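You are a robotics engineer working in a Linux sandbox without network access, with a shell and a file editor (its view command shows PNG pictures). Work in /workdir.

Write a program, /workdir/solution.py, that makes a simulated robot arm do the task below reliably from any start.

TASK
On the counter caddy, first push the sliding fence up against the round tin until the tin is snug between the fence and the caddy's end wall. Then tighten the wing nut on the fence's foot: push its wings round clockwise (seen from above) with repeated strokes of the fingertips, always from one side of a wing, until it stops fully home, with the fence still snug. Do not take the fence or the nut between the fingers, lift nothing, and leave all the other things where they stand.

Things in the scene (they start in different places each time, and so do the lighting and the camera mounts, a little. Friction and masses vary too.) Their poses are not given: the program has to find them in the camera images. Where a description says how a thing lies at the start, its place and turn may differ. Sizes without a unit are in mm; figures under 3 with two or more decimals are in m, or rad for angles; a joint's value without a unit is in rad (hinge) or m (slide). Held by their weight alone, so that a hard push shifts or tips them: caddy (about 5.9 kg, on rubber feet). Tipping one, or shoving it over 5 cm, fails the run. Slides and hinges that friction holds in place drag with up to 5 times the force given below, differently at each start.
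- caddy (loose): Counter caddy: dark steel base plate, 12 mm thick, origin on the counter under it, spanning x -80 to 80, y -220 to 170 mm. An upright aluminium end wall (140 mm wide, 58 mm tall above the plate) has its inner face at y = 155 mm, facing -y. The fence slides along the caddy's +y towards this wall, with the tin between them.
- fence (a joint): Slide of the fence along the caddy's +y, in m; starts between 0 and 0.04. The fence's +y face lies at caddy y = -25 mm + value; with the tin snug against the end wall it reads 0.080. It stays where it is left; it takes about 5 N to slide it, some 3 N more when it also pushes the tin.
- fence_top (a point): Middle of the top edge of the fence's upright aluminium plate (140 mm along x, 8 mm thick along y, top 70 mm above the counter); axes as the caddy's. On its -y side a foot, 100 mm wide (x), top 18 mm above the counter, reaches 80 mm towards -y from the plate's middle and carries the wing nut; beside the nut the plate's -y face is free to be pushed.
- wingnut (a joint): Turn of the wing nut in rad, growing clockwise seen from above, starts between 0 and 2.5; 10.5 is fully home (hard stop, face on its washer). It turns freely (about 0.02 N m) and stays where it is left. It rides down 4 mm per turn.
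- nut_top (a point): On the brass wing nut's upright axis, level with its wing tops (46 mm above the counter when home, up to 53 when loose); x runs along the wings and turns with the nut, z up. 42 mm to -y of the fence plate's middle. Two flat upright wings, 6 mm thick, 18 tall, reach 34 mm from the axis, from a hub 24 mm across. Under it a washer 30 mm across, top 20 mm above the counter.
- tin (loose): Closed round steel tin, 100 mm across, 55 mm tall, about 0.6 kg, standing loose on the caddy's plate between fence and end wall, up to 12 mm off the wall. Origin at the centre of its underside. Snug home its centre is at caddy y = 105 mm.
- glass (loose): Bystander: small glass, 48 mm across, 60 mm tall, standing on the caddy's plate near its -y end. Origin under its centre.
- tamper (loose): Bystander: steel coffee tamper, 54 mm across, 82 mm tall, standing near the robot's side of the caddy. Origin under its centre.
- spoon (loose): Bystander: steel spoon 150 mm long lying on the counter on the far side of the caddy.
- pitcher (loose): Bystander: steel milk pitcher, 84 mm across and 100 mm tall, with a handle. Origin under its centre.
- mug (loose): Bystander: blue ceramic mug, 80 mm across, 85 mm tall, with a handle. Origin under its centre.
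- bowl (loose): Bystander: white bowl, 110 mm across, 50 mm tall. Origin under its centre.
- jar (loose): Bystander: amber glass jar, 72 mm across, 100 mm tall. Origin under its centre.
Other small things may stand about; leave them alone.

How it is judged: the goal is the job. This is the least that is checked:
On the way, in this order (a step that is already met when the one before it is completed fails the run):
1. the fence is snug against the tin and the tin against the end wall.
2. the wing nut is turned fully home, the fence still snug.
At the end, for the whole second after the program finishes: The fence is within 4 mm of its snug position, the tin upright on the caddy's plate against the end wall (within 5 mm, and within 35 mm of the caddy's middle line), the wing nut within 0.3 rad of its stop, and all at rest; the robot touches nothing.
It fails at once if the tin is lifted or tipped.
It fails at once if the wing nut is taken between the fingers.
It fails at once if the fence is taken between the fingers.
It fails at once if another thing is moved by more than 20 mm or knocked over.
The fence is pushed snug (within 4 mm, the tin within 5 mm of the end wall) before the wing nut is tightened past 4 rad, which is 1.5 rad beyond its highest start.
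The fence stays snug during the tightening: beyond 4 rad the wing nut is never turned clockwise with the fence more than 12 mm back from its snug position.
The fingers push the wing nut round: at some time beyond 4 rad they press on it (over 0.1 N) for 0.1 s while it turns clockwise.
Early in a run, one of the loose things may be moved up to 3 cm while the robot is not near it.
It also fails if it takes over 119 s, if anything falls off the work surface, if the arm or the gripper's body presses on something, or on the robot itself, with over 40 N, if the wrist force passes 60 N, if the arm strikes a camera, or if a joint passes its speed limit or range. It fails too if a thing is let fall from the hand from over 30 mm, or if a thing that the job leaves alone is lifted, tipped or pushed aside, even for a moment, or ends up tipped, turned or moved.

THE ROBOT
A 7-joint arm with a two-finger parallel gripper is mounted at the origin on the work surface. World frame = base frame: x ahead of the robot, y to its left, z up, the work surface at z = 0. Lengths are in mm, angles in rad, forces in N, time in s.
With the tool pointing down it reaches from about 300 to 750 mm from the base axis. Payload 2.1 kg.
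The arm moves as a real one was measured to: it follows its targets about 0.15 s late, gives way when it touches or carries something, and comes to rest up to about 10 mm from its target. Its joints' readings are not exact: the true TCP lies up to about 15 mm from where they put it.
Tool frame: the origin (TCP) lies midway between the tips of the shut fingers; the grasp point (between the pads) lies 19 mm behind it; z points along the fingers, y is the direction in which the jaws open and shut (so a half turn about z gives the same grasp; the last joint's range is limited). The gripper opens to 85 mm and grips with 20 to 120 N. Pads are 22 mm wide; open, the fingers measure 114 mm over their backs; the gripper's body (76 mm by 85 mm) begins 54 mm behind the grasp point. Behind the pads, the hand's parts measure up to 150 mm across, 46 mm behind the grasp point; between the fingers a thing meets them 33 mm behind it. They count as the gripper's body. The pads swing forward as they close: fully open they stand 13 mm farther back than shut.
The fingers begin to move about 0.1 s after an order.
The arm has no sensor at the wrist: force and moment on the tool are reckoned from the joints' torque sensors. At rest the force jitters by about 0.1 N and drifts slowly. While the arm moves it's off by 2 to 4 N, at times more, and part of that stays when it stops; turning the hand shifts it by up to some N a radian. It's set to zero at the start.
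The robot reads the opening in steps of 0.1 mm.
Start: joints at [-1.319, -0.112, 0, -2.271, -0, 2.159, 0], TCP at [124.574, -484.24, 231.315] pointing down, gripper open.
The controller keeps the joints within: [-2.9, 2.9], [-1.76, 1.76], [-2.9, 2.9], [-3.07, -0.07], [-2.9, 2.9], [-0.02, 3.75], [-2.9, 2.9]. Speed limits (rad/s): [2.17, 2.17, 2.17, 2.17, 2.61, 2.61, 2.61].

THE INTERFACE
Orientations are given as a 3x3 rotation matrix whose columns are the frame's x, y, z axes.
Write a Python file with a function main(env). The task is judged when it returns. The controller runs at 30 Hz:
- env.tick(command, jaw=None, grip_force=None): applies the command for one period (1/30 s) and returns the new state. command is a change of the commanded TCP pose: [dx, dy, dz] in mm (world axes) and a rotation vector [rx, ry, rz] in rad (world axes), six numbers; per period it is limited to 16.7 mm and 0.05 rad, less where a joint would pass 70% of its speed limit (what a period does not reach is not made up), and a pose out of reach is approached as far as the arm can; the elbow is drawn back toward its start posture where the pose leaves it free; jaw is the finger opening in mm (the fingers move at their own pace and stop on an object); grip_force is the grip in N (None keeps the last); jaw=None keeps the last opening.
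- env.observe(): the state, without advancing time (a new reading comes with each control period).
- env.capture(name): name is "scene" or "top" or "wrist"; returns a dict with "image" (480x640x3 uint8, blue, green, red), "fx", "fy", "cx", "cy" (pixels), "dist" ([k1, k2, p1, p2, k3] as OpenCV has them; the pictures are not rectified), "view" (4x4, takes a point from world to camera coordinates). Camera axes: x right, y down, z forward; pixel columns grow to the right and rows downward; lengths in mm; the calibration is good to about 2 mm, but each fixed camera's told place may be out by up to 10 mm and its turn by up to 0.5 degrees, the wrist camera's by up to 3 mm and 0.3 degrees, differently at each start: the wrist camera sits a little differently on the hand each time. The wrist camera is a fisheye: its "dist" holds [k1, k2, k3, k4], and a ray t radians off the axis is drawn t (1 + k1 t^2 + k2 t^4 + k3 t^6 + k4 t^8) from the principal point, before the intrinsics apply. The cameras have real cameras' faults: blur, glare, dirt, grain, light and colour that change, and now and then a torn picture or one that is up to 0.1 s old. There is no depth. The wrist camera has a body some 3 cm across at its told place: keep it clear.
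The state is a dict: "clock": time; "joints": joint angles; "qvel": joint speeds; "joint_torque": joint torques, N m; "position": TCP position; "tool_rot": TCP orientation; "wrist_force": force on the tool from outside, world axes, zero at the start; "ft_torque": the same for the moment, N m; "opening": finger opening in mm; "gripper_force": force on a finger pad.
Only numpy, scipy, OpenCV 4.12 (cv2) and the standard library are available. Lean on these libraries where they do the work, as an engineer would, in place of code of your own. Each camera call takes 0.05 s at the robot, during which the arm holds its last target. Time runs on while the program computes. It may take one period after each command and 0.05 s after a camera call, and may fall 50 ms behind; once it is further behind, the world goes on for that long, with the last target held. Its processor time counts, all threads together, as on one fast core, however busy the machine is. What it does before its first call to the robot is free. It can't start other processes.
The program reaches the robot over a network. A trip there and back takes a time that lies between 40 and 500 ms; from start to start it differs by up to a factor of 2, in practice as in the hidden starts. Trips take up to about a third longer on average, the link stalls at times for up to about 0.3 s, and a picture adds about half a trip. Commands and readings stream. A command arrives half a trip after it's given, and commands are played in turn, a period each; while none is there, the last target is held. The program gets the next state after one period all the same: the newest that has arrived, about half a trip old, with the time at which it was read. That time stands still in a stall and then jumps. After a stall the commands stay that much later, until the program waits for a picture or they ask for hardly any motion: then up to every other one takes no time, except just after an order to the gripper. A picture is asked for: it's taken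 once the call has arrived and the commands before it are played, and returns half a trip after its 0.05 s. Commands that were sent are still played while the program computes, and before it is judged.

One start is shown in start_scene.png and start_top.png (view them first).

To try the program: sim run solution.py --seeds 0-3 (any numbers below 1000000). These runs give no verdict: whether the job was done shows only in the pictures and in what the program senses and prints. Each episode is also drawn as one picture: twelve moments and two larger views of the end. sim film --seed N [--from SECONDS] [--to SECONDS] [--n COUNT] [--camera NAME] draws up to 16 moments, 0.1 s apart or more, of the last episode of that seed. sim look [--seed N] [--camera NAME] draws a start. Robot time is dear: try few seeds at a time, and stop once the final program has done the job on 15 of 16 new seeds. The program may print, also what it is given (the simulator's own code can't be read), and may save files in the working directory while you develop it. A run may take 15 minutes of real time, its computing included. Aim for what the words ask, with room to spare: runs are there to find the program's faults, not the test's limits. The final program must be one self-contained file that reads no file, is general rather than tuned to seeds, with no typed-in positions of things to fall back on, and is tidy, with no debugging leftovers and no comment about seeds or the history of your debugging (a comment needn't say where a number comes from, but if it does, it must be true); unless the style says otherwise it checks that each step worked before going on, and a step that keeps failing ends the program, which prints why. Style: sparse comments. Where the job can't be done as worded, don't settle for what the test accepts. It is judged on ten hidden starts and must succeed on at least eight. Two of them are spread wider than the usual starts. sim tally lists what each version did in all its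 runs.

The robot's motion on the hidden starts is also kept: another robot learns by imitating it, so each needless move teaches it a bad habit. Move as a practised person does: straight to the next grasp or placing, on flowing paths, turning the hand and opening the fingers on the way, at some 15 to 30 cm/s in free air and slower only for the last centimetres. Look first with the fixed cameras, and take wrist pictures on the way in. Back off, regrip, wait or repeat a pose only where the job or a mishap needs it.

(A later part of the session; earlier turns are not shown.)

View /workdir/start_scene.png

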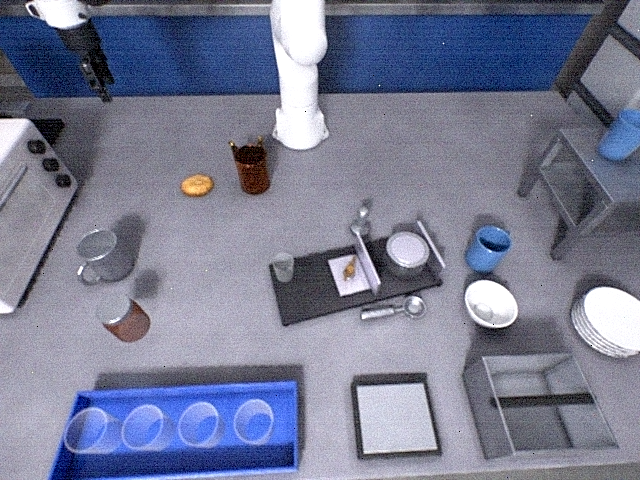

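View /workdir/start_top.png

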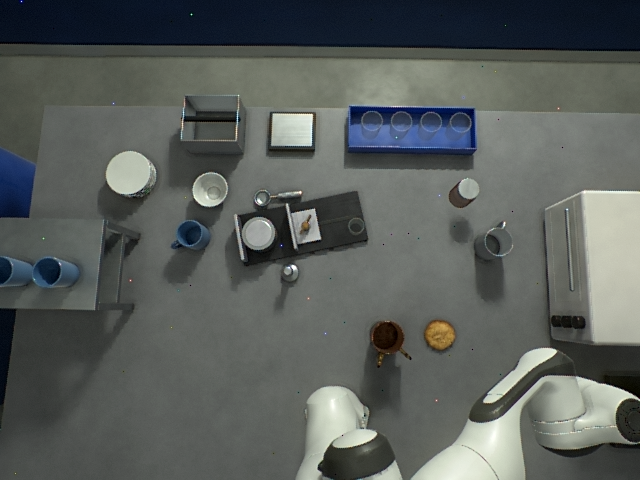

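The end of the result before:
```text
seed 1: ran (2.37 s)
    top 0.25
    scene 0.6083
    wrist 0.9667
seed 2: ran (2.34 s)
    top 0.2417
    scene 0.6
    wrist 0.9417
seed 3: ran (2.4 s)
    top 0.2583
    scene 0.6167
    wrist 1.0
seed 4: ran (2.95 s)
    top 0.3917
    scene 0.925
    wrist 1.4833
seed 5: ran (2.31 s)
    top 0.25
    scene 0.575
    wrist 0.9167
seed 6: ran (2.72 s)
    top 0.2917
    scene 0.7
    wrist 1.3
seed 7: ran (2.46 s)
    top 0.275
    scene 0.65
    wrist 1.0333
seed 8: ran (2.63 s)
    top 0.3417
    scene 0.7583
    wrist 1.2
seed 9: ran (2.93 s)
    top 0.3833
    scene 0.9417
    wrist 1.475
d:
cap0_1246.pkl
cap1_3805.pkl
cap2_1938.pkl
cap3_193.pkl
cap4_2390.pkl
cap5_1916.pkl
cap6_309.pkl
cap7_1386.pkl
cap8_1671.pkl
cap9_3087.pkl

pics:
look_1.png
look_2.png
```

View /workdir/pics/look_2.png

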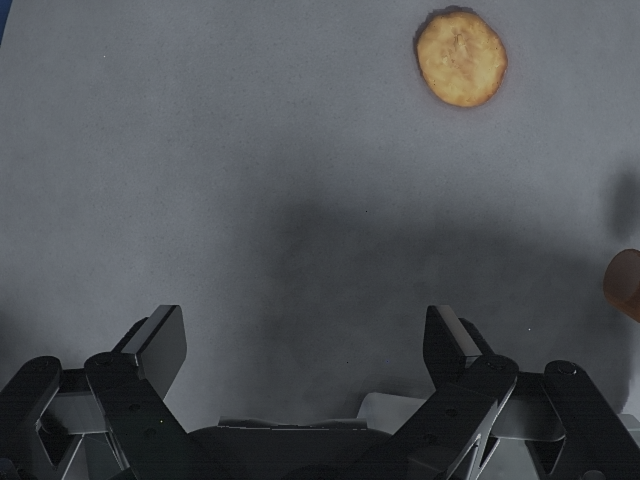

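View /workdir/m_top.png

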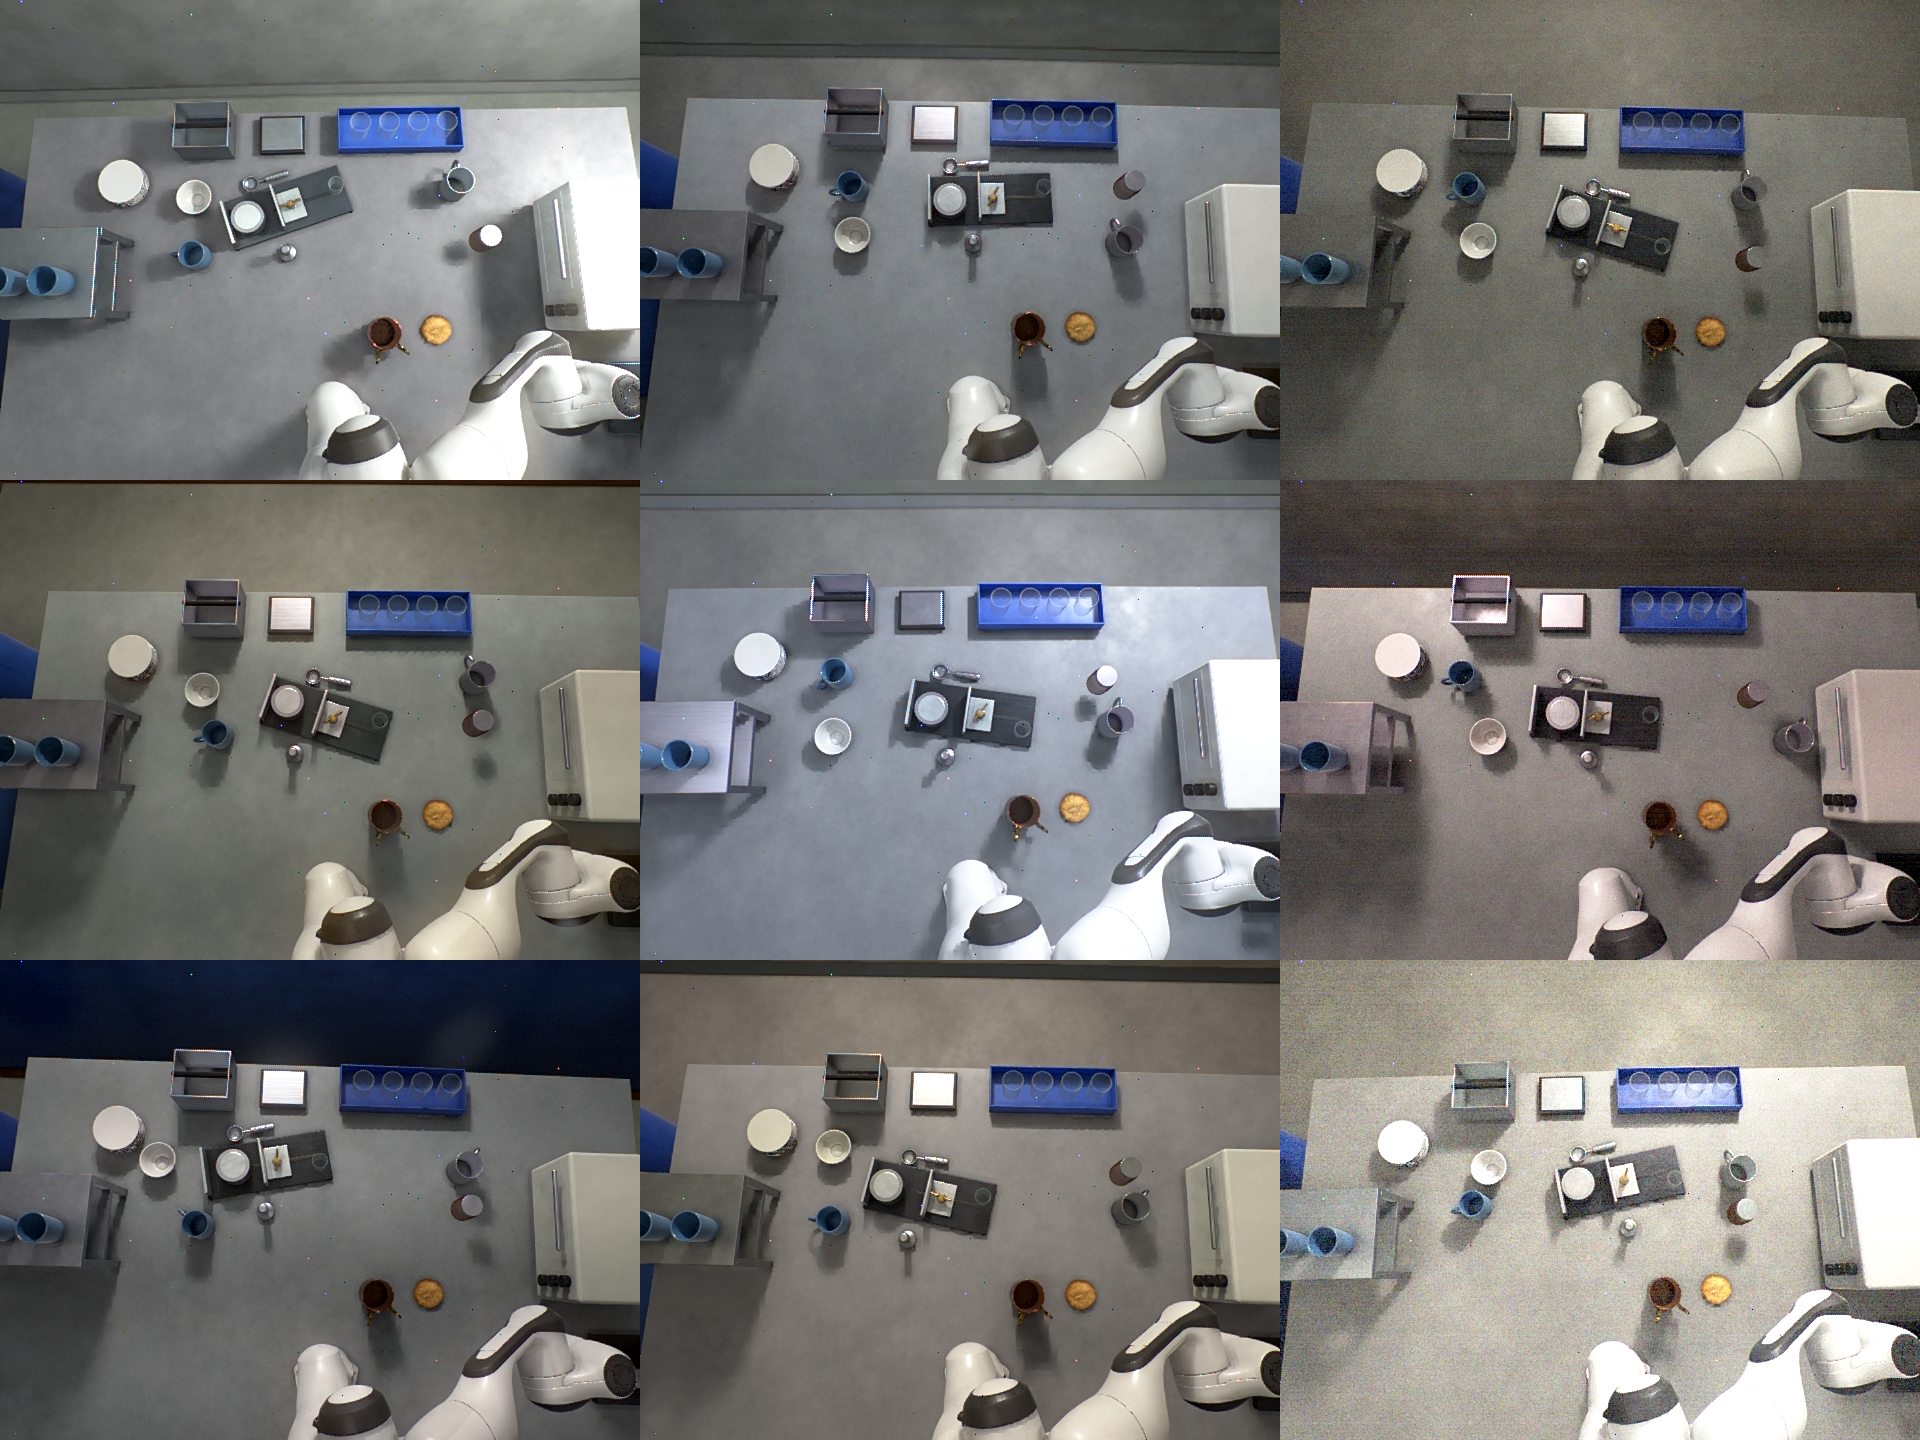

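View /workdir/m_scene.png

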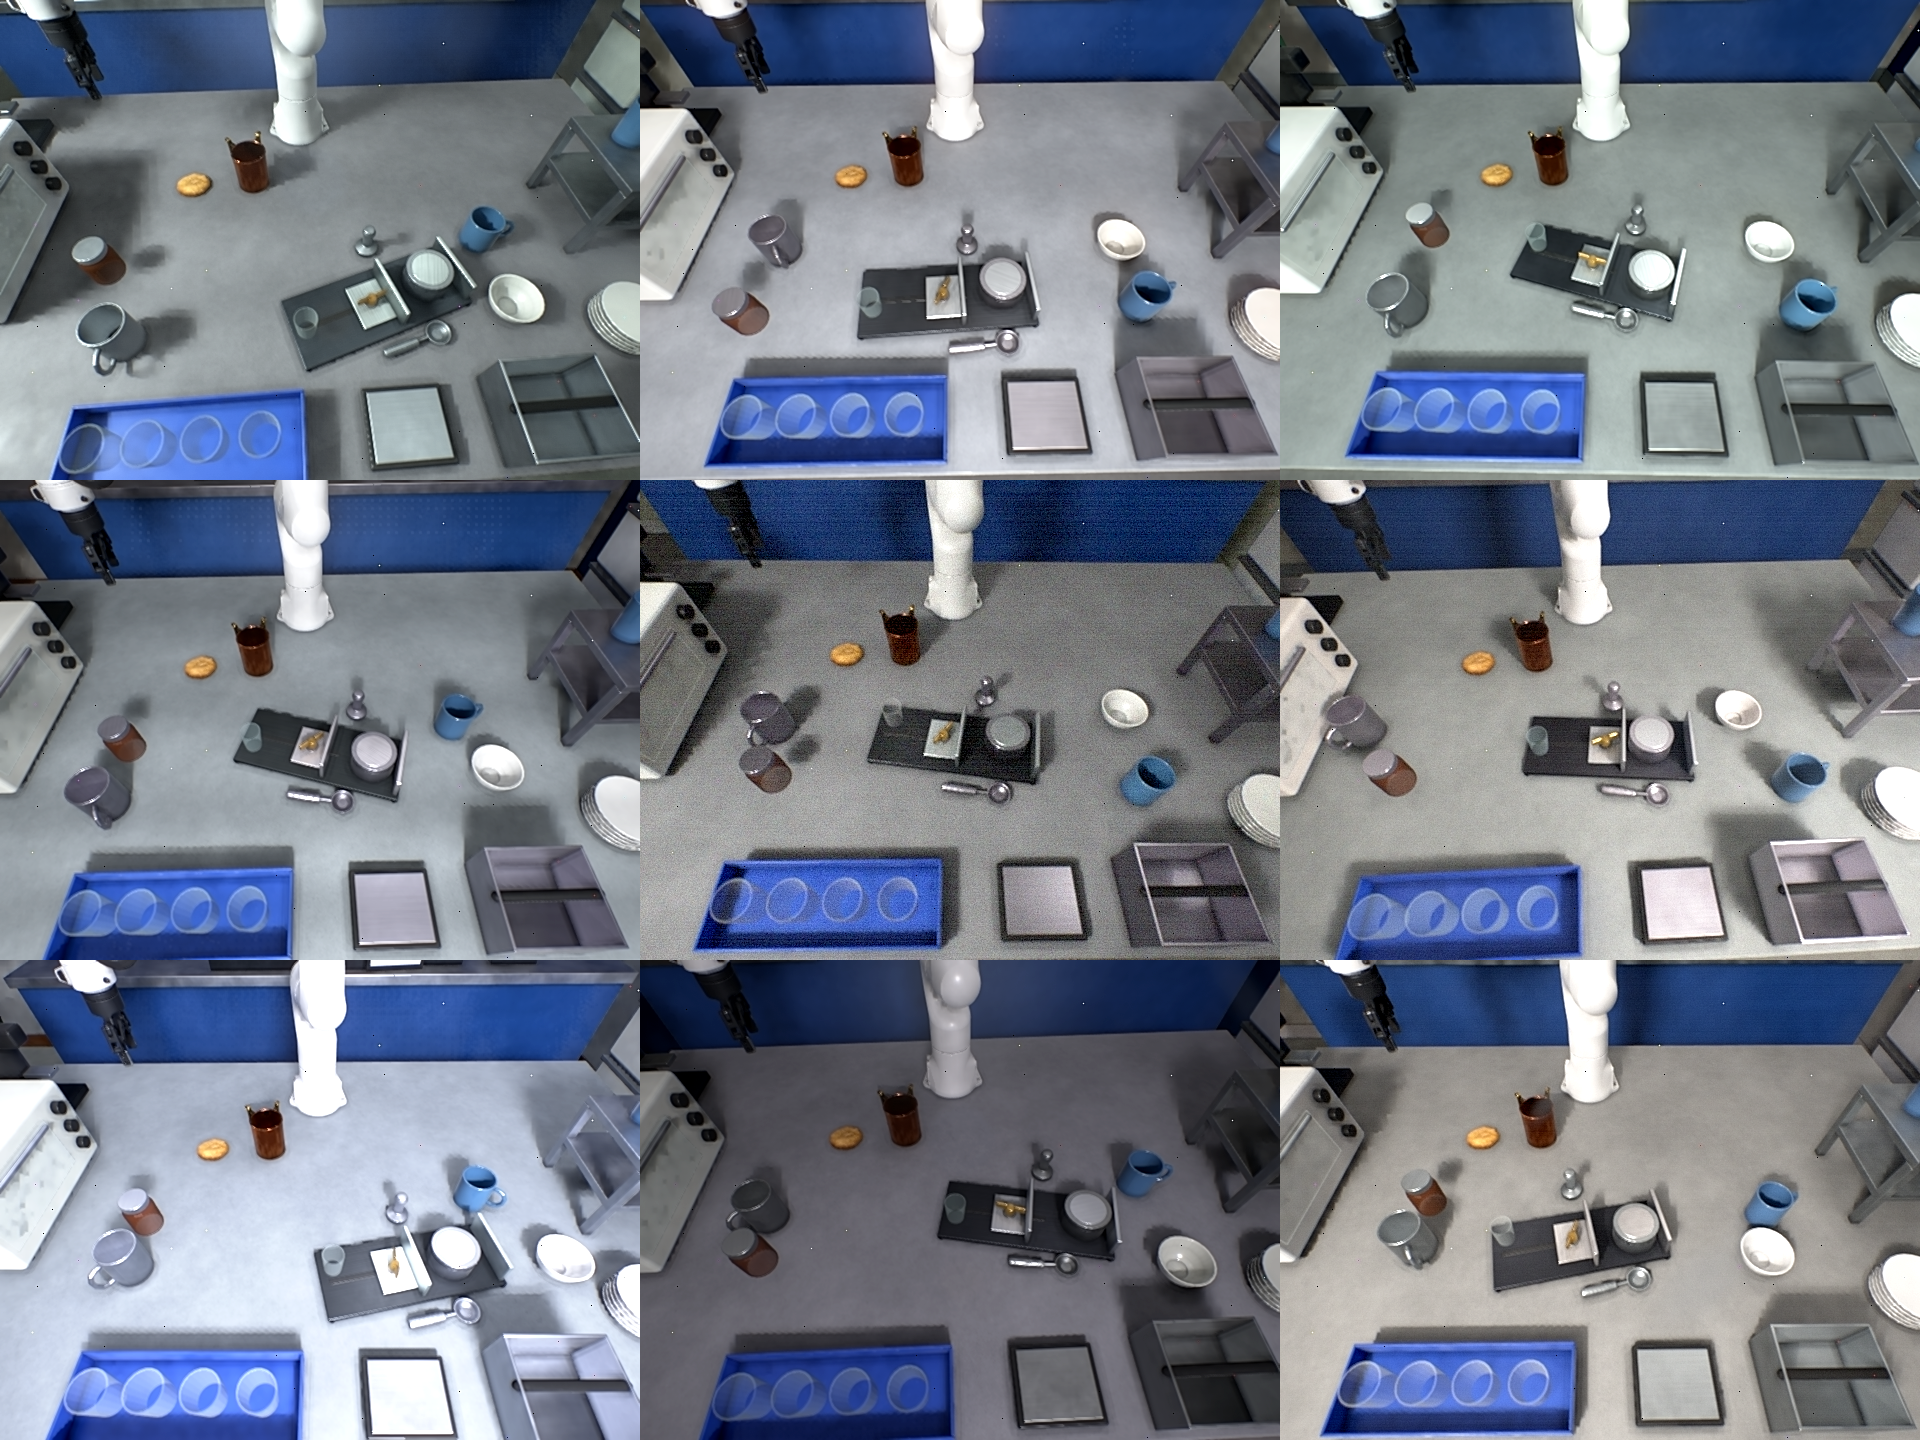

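```bash
cd /workdir; cat > vis0.py <<'E'
import numpy as np, cv2
def project(cam, P):
    V=cam['view']; Q=P@V[:3,:3].T+V[:3,3]
    d=cam['dist']
    if len(d)==4:
        r=np.hypot(Q[...,0],Q[...,1])+1e-9; t=np.arctan2(r,Q[...,2]); t2=t*t
        s=t*(1+t2*(d[0]+t2*(d[1]+t2*(d[2]+t2*d[3]))))/r
        x,y=Q[...,0]*s,Q[...,1]*s
    else:
        a,b=Q[...,0]/Q[...,2],Q[...,1]/Q[...,2]; r2=a*a+b*b
        s=1+r2*(d[0]+r2*(d[1]+r2*d[4]))
        x=a*s+2*d[2]*a*b+d[3]*(r2+2*a*a); y=b*s+d[2]*(r2+2*b*b)+2*d[3]*a*b
    return np.stack([cam['fx']*x+cam['cx'],cam['fy']*y+cam['cy']],-1)
def rz(a):
    c,s=np.cos(a),np.sin(a); return np.array([[c,-s,0],[s,c,0],[0,0,1]])
def coarse(cam):
    step=5.
    xs=np.arange(100,950,step); ys=np.arange(-600,600,step)
    X,Y=np.meshgrid(xs,ys)
    uv=project(cam,np.dstack([X,Y,np.full_like(X,15)])).astype(np.float32)
    g=cv2.GaussianBlur(cam['image'].max(2),(0,0),1).astype(np.float32)
    B=np.log(cv2.remap(g,uv[...,0],uv[...,1],cv2.INTER_LINEAR,borderMode=cv2.BORDER_REPLICATE)+15)
    n=52; gx,gy=np.meshgrid(*[np.arange(-n,n+1)*step]*2)
    res=[]
    for a in np.arange(-np.pi,np.pi,np.pi/36):
        x=gx*np.cos(a)+gy*np.sin(a); y=-gx*np.sin(a)+gy*np.cos(a)-25
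        plate=(abs(x)<80)&(y>-220)&(y<170)
        rim=(abs(x)<105)&(y>-245)&(y<195)&~plate
        tin=np.hypot(x,y-100)<42; foot=(abs(x)<45)&(y>-70)&(y<-25)
        dark=plate&(np.hypot(x,y-100)>62)&~((abs(x)<60)&(y>-115)&(y<25))&(y<145)
        bright=rim|tin|foot
        T=(bright/bright.sum()-dark/dark.sum()).astype(np.float32)
        R=cv2.matchTemplate(B,T,cv2.TM_CCORR)
        _,m,_,(i,j)=cv2.minMaxLoc(R)
        c=np.array([xs[i+n],ys[j+n],0])+rz(a)@[0,25,0]
        res.append((m,c[0],c[1],a))
    res.sort(reverse=True)
    return res
if __name__=='__main__':
    import pickle,glob,time
    out=[]
    for f in sorted(glob.glob('d/cap*.pkl')):
        d=pickle.load(open(f,'rb'))
        for n in ['top','scene']:
            t=time.process_time();r=coarse(d[n]);b=r[0]
            alt=[q for q in r if abs((q[3]-b[3]+np.pi)%(2*np.pi)-np.pi)>.5][0]
            print(f,n,np.round(b,2),np.round(alt,2),round(time.process_time()-t,2))
E
python3 vis0.py
```

```text
d/cap0_1246.pkl top [ 5.7000e-01  5.5057e+02 -1.7340e+01 -4.4000e-01] [ 3.6000e-01  4.2943e+02 -2.8766e+02  2.7100e+00] 0.42
d/cap0_1246.pkl scene [ 6.5000e-01  5.2647e+02 -1.0850e+01 -2.6000e-01] [ 4.2000e-01  6.0268e+02 -3.7320e+01 -7.9000e-01] 0.24
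d/cap1_3805.pkl top [4.4000e-01 6.0353e+02 1.7915e+02 2.6000e-01] [ 3.5000e-01  5.8147e+02  2.4585e+02 -2.8800e+00] 0.24
d/cap1_3805.pkl scene [4.8000e-01 6.1145e+02 1.7849e+02 3.5000e-01] [ 4.2000e-01  6.5855e+02  6.1510e+01 -2.7900e+00] 0.24
d/cap2_1938.pkl top [ 6.8000e-01  6.1282e+02 -5.1000e+00  9.0000e-02] [ 4.7000e-01  6.8415e+02  6.3530e+01 -1.8300e+00] 0.31
d/cap2_1938.pkl scene [6.3000e-01 6.1282e+02 4.9000e+00 9.0000e-02] [ 4.80e-01  6.25e+02 -9.50e+01 -3.14e+00] 0.38
d/cap3_193.pkl top [ 6.7000e-01  5.5855e+02  2.8490e+01 -3.5000e-01] [ 4.7000e-01  6.7490e+02  1.0782e+02 -1.6600e+00] 0.38
d/cap3_193.pkl scene [ 7.1000e-01  5.3934e+02  3.4620e+01 -1.7000e-01] [ 4.7000e-01  6.0768e+02  1.2680e+01 -7.9000e-01] 0.38
d/cap4_2390.pkl top [ 6.3000e-01  5.1855e+02  6.3490e+01 -3.5000e-01] [ 4.6000e-01  6.3415e+02  1.2353e+02 -1.8300e+00] 0.39
d/cap4_2390.pkl scene [ 6.6000e-01  5.2147e+02  6.9150e+01 -2.6000e-01] [  0.52 488.53 -54.15   2.88] 0.37
d/cap5_1916.pkl top [ 5.7000e-01  5.1934e+02  3.4620e+01 -1.7000e-01] [ 4.6000e-01  4.9566e+02 -8.9620e+01  2.9700e+00] 0.37
d/cap5_1916.pkl scene [  0.66 505.66 -94.62   2.97] [  0.58 415.85 131.47   1.31] 0.38
d/cap6_309.pkl top [ 7.9000e-01  5.1718e+02  6.4900e+01 -9.0000e-02] [  0.49 429.43  57.66   0.44] 0.38
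d/cap6_309.pkl scene [  0.64 520.    75.    -0.  ] [   0.53  507.82 -214.9     3.05] 0.38
d/cap7_1386.pkl top [5.8000e-01 6.0566e+02 2.1462e+02 1.7000e-01] [ 5.2000e-01  6.7962e+02  2.8066e+02 -1.7500e+00] 0.37
d/cap7_1386.pkl scene [4.3000e-01 6.1353e+02 2.1915e+02 2.6000e-01] [3.6000e-01 5.1510e+02 3.0782e+02 1.6600e+00] 0.25
d/cap8_1671.pkl top [ 6.6000e-01  5.1434e+02  1.8462e+02 -1.7000e-01] [  0.51 490.66  60.38   2.97] 0.23
d/cap8_1671.pkl scene [ 6.0000e-01  5.1434e+02  1.8962e+02 -1.7000e-01] [  0.59 490.66  60.38   2.97] 0.25
d/cap9_3087.pkl top [4.6000e-01 5.7282e+02 9.9000e+00 9.0000e-02] [ 4.2000e-01  5.8434e+02 -9.9620e+01 -2.9700e+00] 0.24
d/cap9_3087.pkl scene [7.1000e-01 5.5853e+02 9.1500e+00 2.6000e-01] [  0.58 579.34 -94.62  -2.97] 0.24
```

```bash
cd /workdir; cat > t1.py <<'E'
from vis0 import *
import pickle,glob
out=[]
for f in sorted(glob.glob('d/cap*.pkl')):
    d=pickle.load(open(f,'rb'));cam=d['top']
    m,x,y,a=coarse(cam)[0]
    X,Y=np.meshgrid(np.arange(-150,150,1.),np.arange(280,-320,-1.))
    P=np.dstack([X,Y,X*0+12])@rz(a).T+[x,y,0]
    uv=project(cam,P).astype(np.float32)
    im=cv2.remap(cam['image'],uv[...,0],uv[...,1],cv2.INTER_CUBIC)
    cv2.rectangle(im,(70,110),(230,500),(0,255,0),1)
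    out.append(im)
cv2.imwrite('m.png',np.vstack([np.hstack(out[:5]),np.hstack(out[5:])]))
E
python3 t1.py
```

View /workdir/m.png

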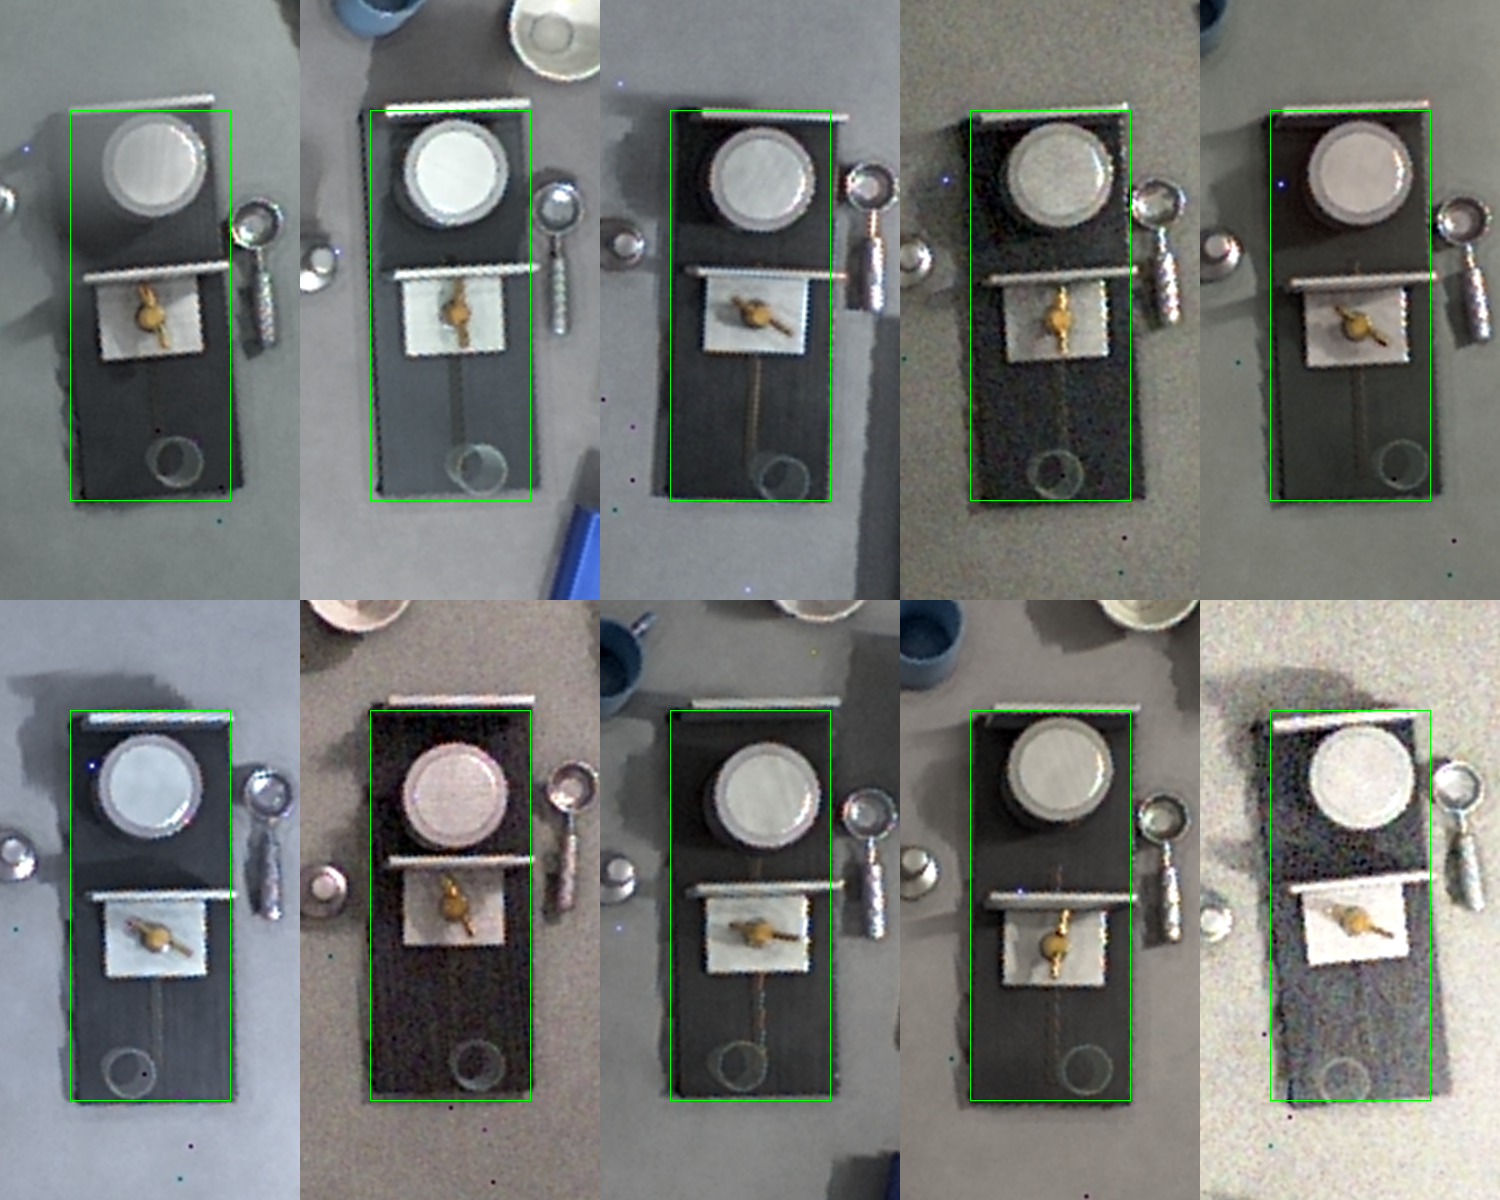

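```bash
cd /workdir; cat vis0.py | sed '/^if __name__/,$d' > exp1.py; cat >> exp1.py <<'E'
import pickle
from scipy.spatial.transform import Rotation as Rot
def down(a): return rz(a)@np.diag([1.,-1,-1])
def main(env):
    s=env.observe(); log=[]; pics=[]
    top=env.capture('top'); m,x,y,a=coarse(top)[0]
    st={'p':s['position'].copy(),'a':np.arctan2(s['tool_rot'][1,0],s['tool_rot'][0,0])}
    def tick(p,ang,jaw=0):
        s=env.tick(list(p-st['p'])+[0,0,ang-st['a']],jaw=jaw,grip_force=20); st['p']=p.copy(); st['a']=ang
        log.append((p.copy(),ang,s))
    def mv(p,ang,T):
        p0,a0=st['p'].copy(),st['a']; n=int(T*30)
        for i in range(1,n+1):
            u=i/n;u=u*u*(3-2*u); tick(p0+(p-p0)*u,a0+(ang-a0)*u)
    def hold(T):
        for i in range(int(T*30)): tick(st['p'],st['a'])
    def cap():
        c=env.capture('wrist'); pics.append((c,env.observe(),len(log)))
    W=lambda *p: rz(a)@np.array(p,float)+[x,y,0]
    mv(W(50,-40,160),a,3); cap(); hold(1); cap()
    mv(W(55,-60,105),a,1); hold(.7);cap()
    mv(W(55,30,105),a,2); hold(.7);cap()
    mv(W(30,9,105),a,.7); hold(.5)
    for T,rot in((2,0),(3,0),(2,-1.4)):
        n=int(T*30)
        for i in range(1,n+1):
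            u=i/n;u=u*u*(3-2*u);t=-3.5*u
            tick(W(30*np.cos(t),9+30*np.sin(t),105),a+rot*u)
        hold(.7)
        if rot: cap()
        mv(W(30,9,105),a,1.1);hold(.5)
    pickle.dump(dict(top=top,log=log,pics=pics,c=(x,y,a)),open('d/e1_%d.pkl'%int(abs(top['view'][0,3])*100),'wb'))
E
sim run exp1.py --seeds 0-2; cat > t2.py <<'E'
import pickle,glob,cv2,numpy as np
rows=[]
for f in sorted(glob.glob('d/e1_*')):
    d=pickle.load(open(f,'rb')); rows.append(np.hstack([d['pics'][i][0]['image'] for i in (0,3,4)]))
cv2.imwrite('m.png',np.vstack(rows))
E
python3 t2.py; python3 -c "import matplotlib; print(matplotlib.__version__)"
```

View /workdir/m.png

```text
seed 0: ran (28.72 s)
  peaks (forces smoothed over 0.04 s; joint_speed as a share of its limit): {'wrist_N': 0.79, 'joint_speed': 0.59}
seed 1: ran (27.15 s)
  peaks (forces smoothed over 0.04 s; joint_speed as a share of its limit): {'wrist_N': 1.02, 'joint_speed': 0.55}
seed 2: ran (27.17 s, 0.08 s of it while the program computed)
  peaks (forces smoothed over 0.04 s; joint_speed as a share of its limit): {'wrist_N': 0.82, 'joint_speed': 0.59}
seed 0 drawn, picture: /workdir/pics/film_13_0.png
seed 1 drawn, picture: /workdir/pics/film_13_1.png
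seed 2 drawn, picture: /workdir/pics/film_13_2.png
3 run
Traceback (most recent call last):
  File "<string>", line 1, in <module>
    import matplotlib; print(matplotlib.__version__)
    ^^^^^^^^^^^^^^^^^
ModuleNotFoundError: No module named 'matplotlib'
```

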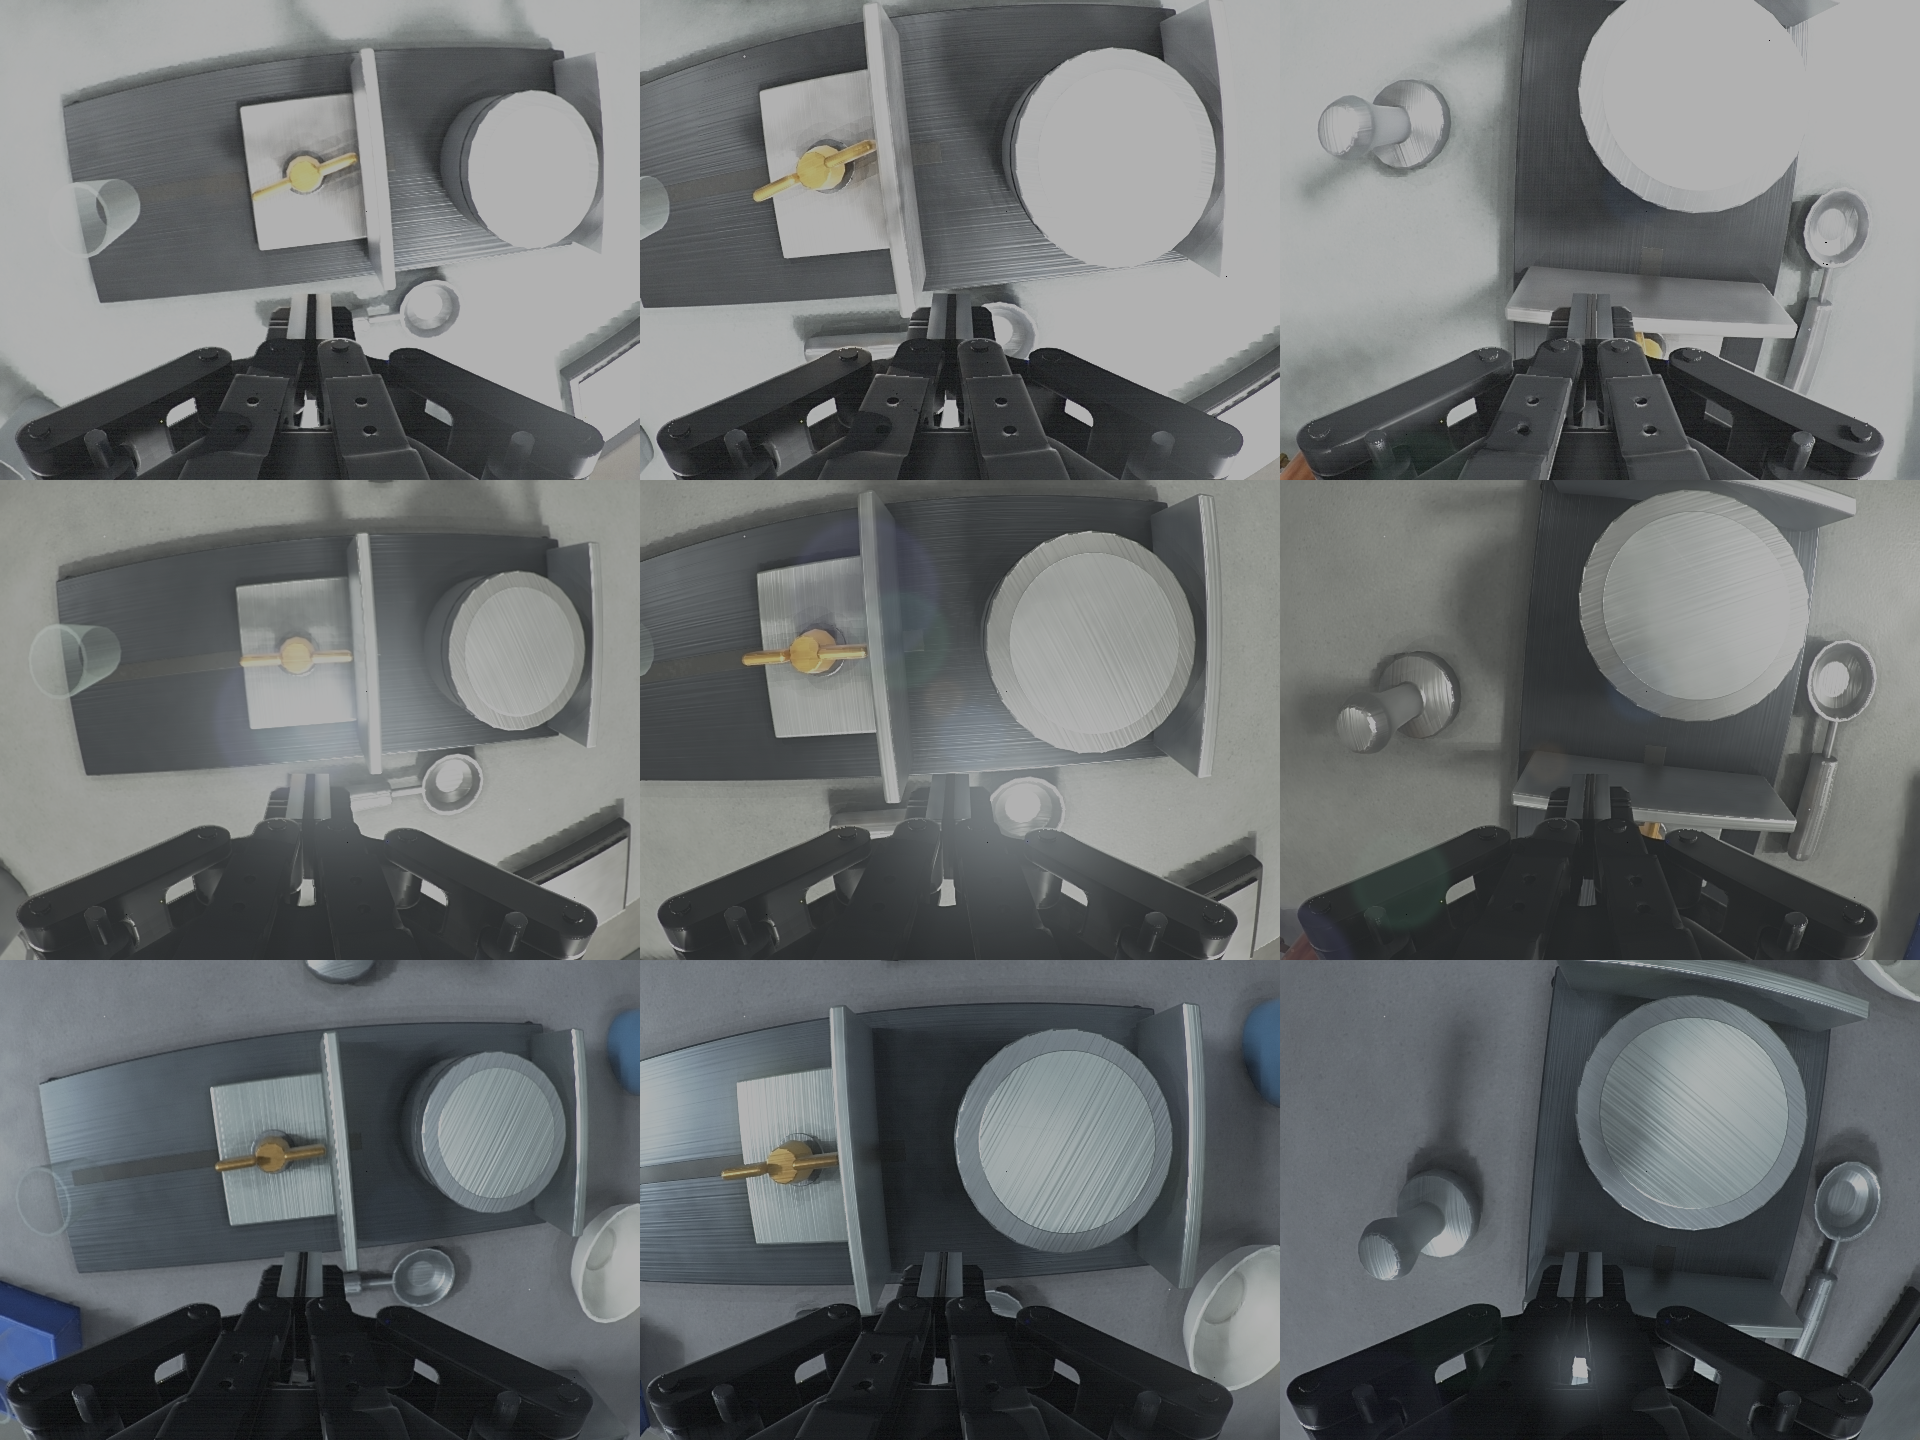

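```bash
cd /workdir; ls d; cat > plot.py <<'E'
import numpy as np,cv2
COL=[(0,0,220),(0,150,0),(220,0,0),(0,0,0),(180,0,180),(0,160,200)]
def plot(series,w=1500,h=260,title='',equal=False):
    im=np.full((h,w,3),255,np.uint8)
    xs=np.concatenate([s[0] for s in series]);ys=np.concatenate([s[1] for s in series])
    x0,x1,y0,y1=xs.min(),xs.max()+1e-6,ys.min(),ys.max()+1e-6
    if equal:
        k=max((x1-x0)/(w-50),(y1-y0)/(h-30)); x1=x0+k*(w-50); y1=y0+k*(h-30)
    fx=lambda x:40+(x-x0)/(x1-x0)*(w-50); fy=lambda y:h-20-(y-y0)/(y1-y0)*(h-30)
    def ticks(a,b,n):
        s=(b-a)/n;m=10**np.floor(np.log10(s));s=m*min([k for k in(1,2,5,10) if k*m>=s]);return np.arange(np.ceil(a/s)*s,b,s)
    for t in ticks(x0,x1,w/60):
        cv2.line(im,(int(fx(t)),0),(int(fx(t)),h),(225,)*3);cv2.putText(im,'%g'%round(t,3),(int(fx(t)),h-4),0,.4,(0,0,0))
    for t in ticks(y0,y1,h/30):
        cv2.line(im,(0,int(fy(t))),(w,int(fy(t))),(225,)*3);cv2.putText(im,'%g'%round(t,3),(2,int(fy(t))),0,.4,(0,0,0))
    for i,(x,y) in enumerate(series):
        cv2.polylines(im,[np.int32(np.c_[fx(np.asarray(x)),fy(np.asarray(y))]*8)],False,COL[i%6],1,cv2.LINE_AA,3)
    cv2.putText(im,title,(60,14),0,.5,(0,0,0));return im
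E
cat > t3.py <<'E'
import pickle,glob
from plot import *
from vis0 import rz
from scipy.spatial.transform import Rotation as Rot
np.set_printoptions(precision=2,suppress=True)
rows=[]
for f in sorted(glob.glob('d/e1_*')):
    d=pickle.load(open(f,'rb')); L=d['log']; x,y,a=d['c'];print(f,d['c'])
    C=(np.array([l[0] for l in L])-[x,y,0])@rz(a); P=(np.array([l[2]['position'] for l in L])-[x,y,0])@rz(a)
    F=np.array([l[2]['wrist_force'] for l in L])@rz(a); t=np.arange(len(L))/30
    for c,s,i in d['pics']:
        T=np.eye(4);T[:3,:3]=s['tool_rot'];T[:3,3]=s['position']
        print(i,s['clock'],(np.linalg.inv(T)@np.linalg.inv(c['view']))[:3,3],P[i-1]-C[i-1],(s['position']-[x,y,0])@rz(a)-C[i-1],s['opening'], Rot.from_matrix(s['tool_rot']@(rz(L[i-1][1])@np.diag([1,-1,-1])).T).as_rotvec()*57.3)
    k=170
    rows.append(np.hstack([plot([(t[k:],C[k:,0]),(t[k:],C[k:,1]),(t[k:],C[k:,2]-105),(t[k:],P[k:,0]),(t[k:],P[k:,1]),(t[k:],P[k:,2]-105)],h=400),plot([(C[280:,0],C[280:,1]),(P[280:,0],P[280:,1])],400,400,equal=True)]))
    rows.append(plot([(t,F[:,i]) for i in range(3)],1900,130))
cv2.imwrite('m.png',np.vstack(rows))
E
python3 t3.py
```

View /workdir/m.png

```text
cap0_1246.pkl
cap1_3805.pkl
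cap2_1938.pkl
cap3_193.pkl
cap4_2390.pkl
cap5_1916.pkl
cap6_309.pkl
cap7_1386.pkl
cap8_1671.pkl
cap9_3087.pkl
e1_1246.pkl
e1_193.pkl
e1_3805.pkl
d/e1_1246.pkl (np.float64(550.5654565435176), np.float64(-17.34230532408378), np.float64(-0.43633231299858544))
90 3.9583 [ -71.66    0.53 -143.47] [-26.58 -40.92   8.11] [-1.63  2.3  -0.51] 0.0 [ 0.84 -1.04  0.07]
120 5.5083 [ -67.83   -2.8  -141.88] [ 0.17 -0.17 -1.3 ] [ 1.34 -1.69 -1.97] 0.0 [-0.45 -0.79  0.01]
171 7.775 [ -67.63   -2.75 -141.75] [-3.39 -3.63  0.32] [-3.2  -3.91 -0.15] 0.0 [-0.56  1.28 -0.52]
252 11.0667 [ -67.66   -2.78 -141.66] [-0.82 -3.77  0.65] [-0.8  -3.66  0.57] 0.0 [-0.5  -0.58  0.69]
657 25.3 [ -67.64   -2.84 -141.63] [-3.62 -5.12 -1.05] [-3.62 -5.12 -1.05] 0.0 [-0.51  1.11  0.93]
d/e1_193.pkl (np.float64(558.5505035831418), np.float64(28.492315519647683), np.float64(-0.34906585039886906))
90 3.6917 [ -71.31    0.76 -142.96] [-17.15 -19.62   4.76] [-1.9   2.58 -0.52] 0.0 [ 0.99 -1.11 -0.  ]
120 5.05 [ -67.86   -2.85 -141.89] [ 0.74 -1.03 -1.76] [ 1.73 -2.3  -2.31] 0.0 [-0.57 -0.8  -0.09]
171 7.1083 [ -67.64   -2.78 -141.76] [-3.29 -3.93 -0.  ] [-3.22 -3.99 -0.38] 0.0 [-0.65  1.22 -0.54]
252 10.175 [ -67.66   -2.79 -141.66] [-0.73 -3.78  0.6 ] [-0.74 -3.69  0.54] 0.0 [-0.43 -0.66  0.68]
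657 24.0333 [ -67.63   -2.83 -141.63] [-3.64 -5.19 -1.12] [-3.64 -5.19 -1.12] 0.0 [-0.63  1.07  0.94]
d/e1_3805.pkl (np.float64(603.529523872437), np.float64(179.14814565722673), np.float64(0.2617993877991456))
90 3.6333 [ -75.04   -1.68 -143.27] [-33.99 -14.32   5.96] [-1.84  2.7  -0.94] 0.0 [ 1.08 -0.9  -1.33]
120 5.0083 [ -68.09   -2.79 -141.93] [ 0.99 -2.68 -3.19] [ 1.94 -2.53 -4.14] 0.0 [-0.3  -0.7  -0.63]
171 7.075 [ -67.73   -2.79 -141.76] [-6.11 -2.47 -0.62] [-5.95 -2.53 -1.17] 0.0 [-0.77  0.89 -0.61]
252 10.1583 [ -67.67   -2.81 -141.63] [-5.02 -3.51 -1.6 ] [-4.99 -3.38 -1.63] 0.0 [-0.68  0.85  0.64]
657 24.0333 [ -67.34   -2.77 -141.62] [-2.26 -3.15 -3.49] [-2.25 -2.82 -3.49] 0.0 [-0.92  1.27  0.76]
```

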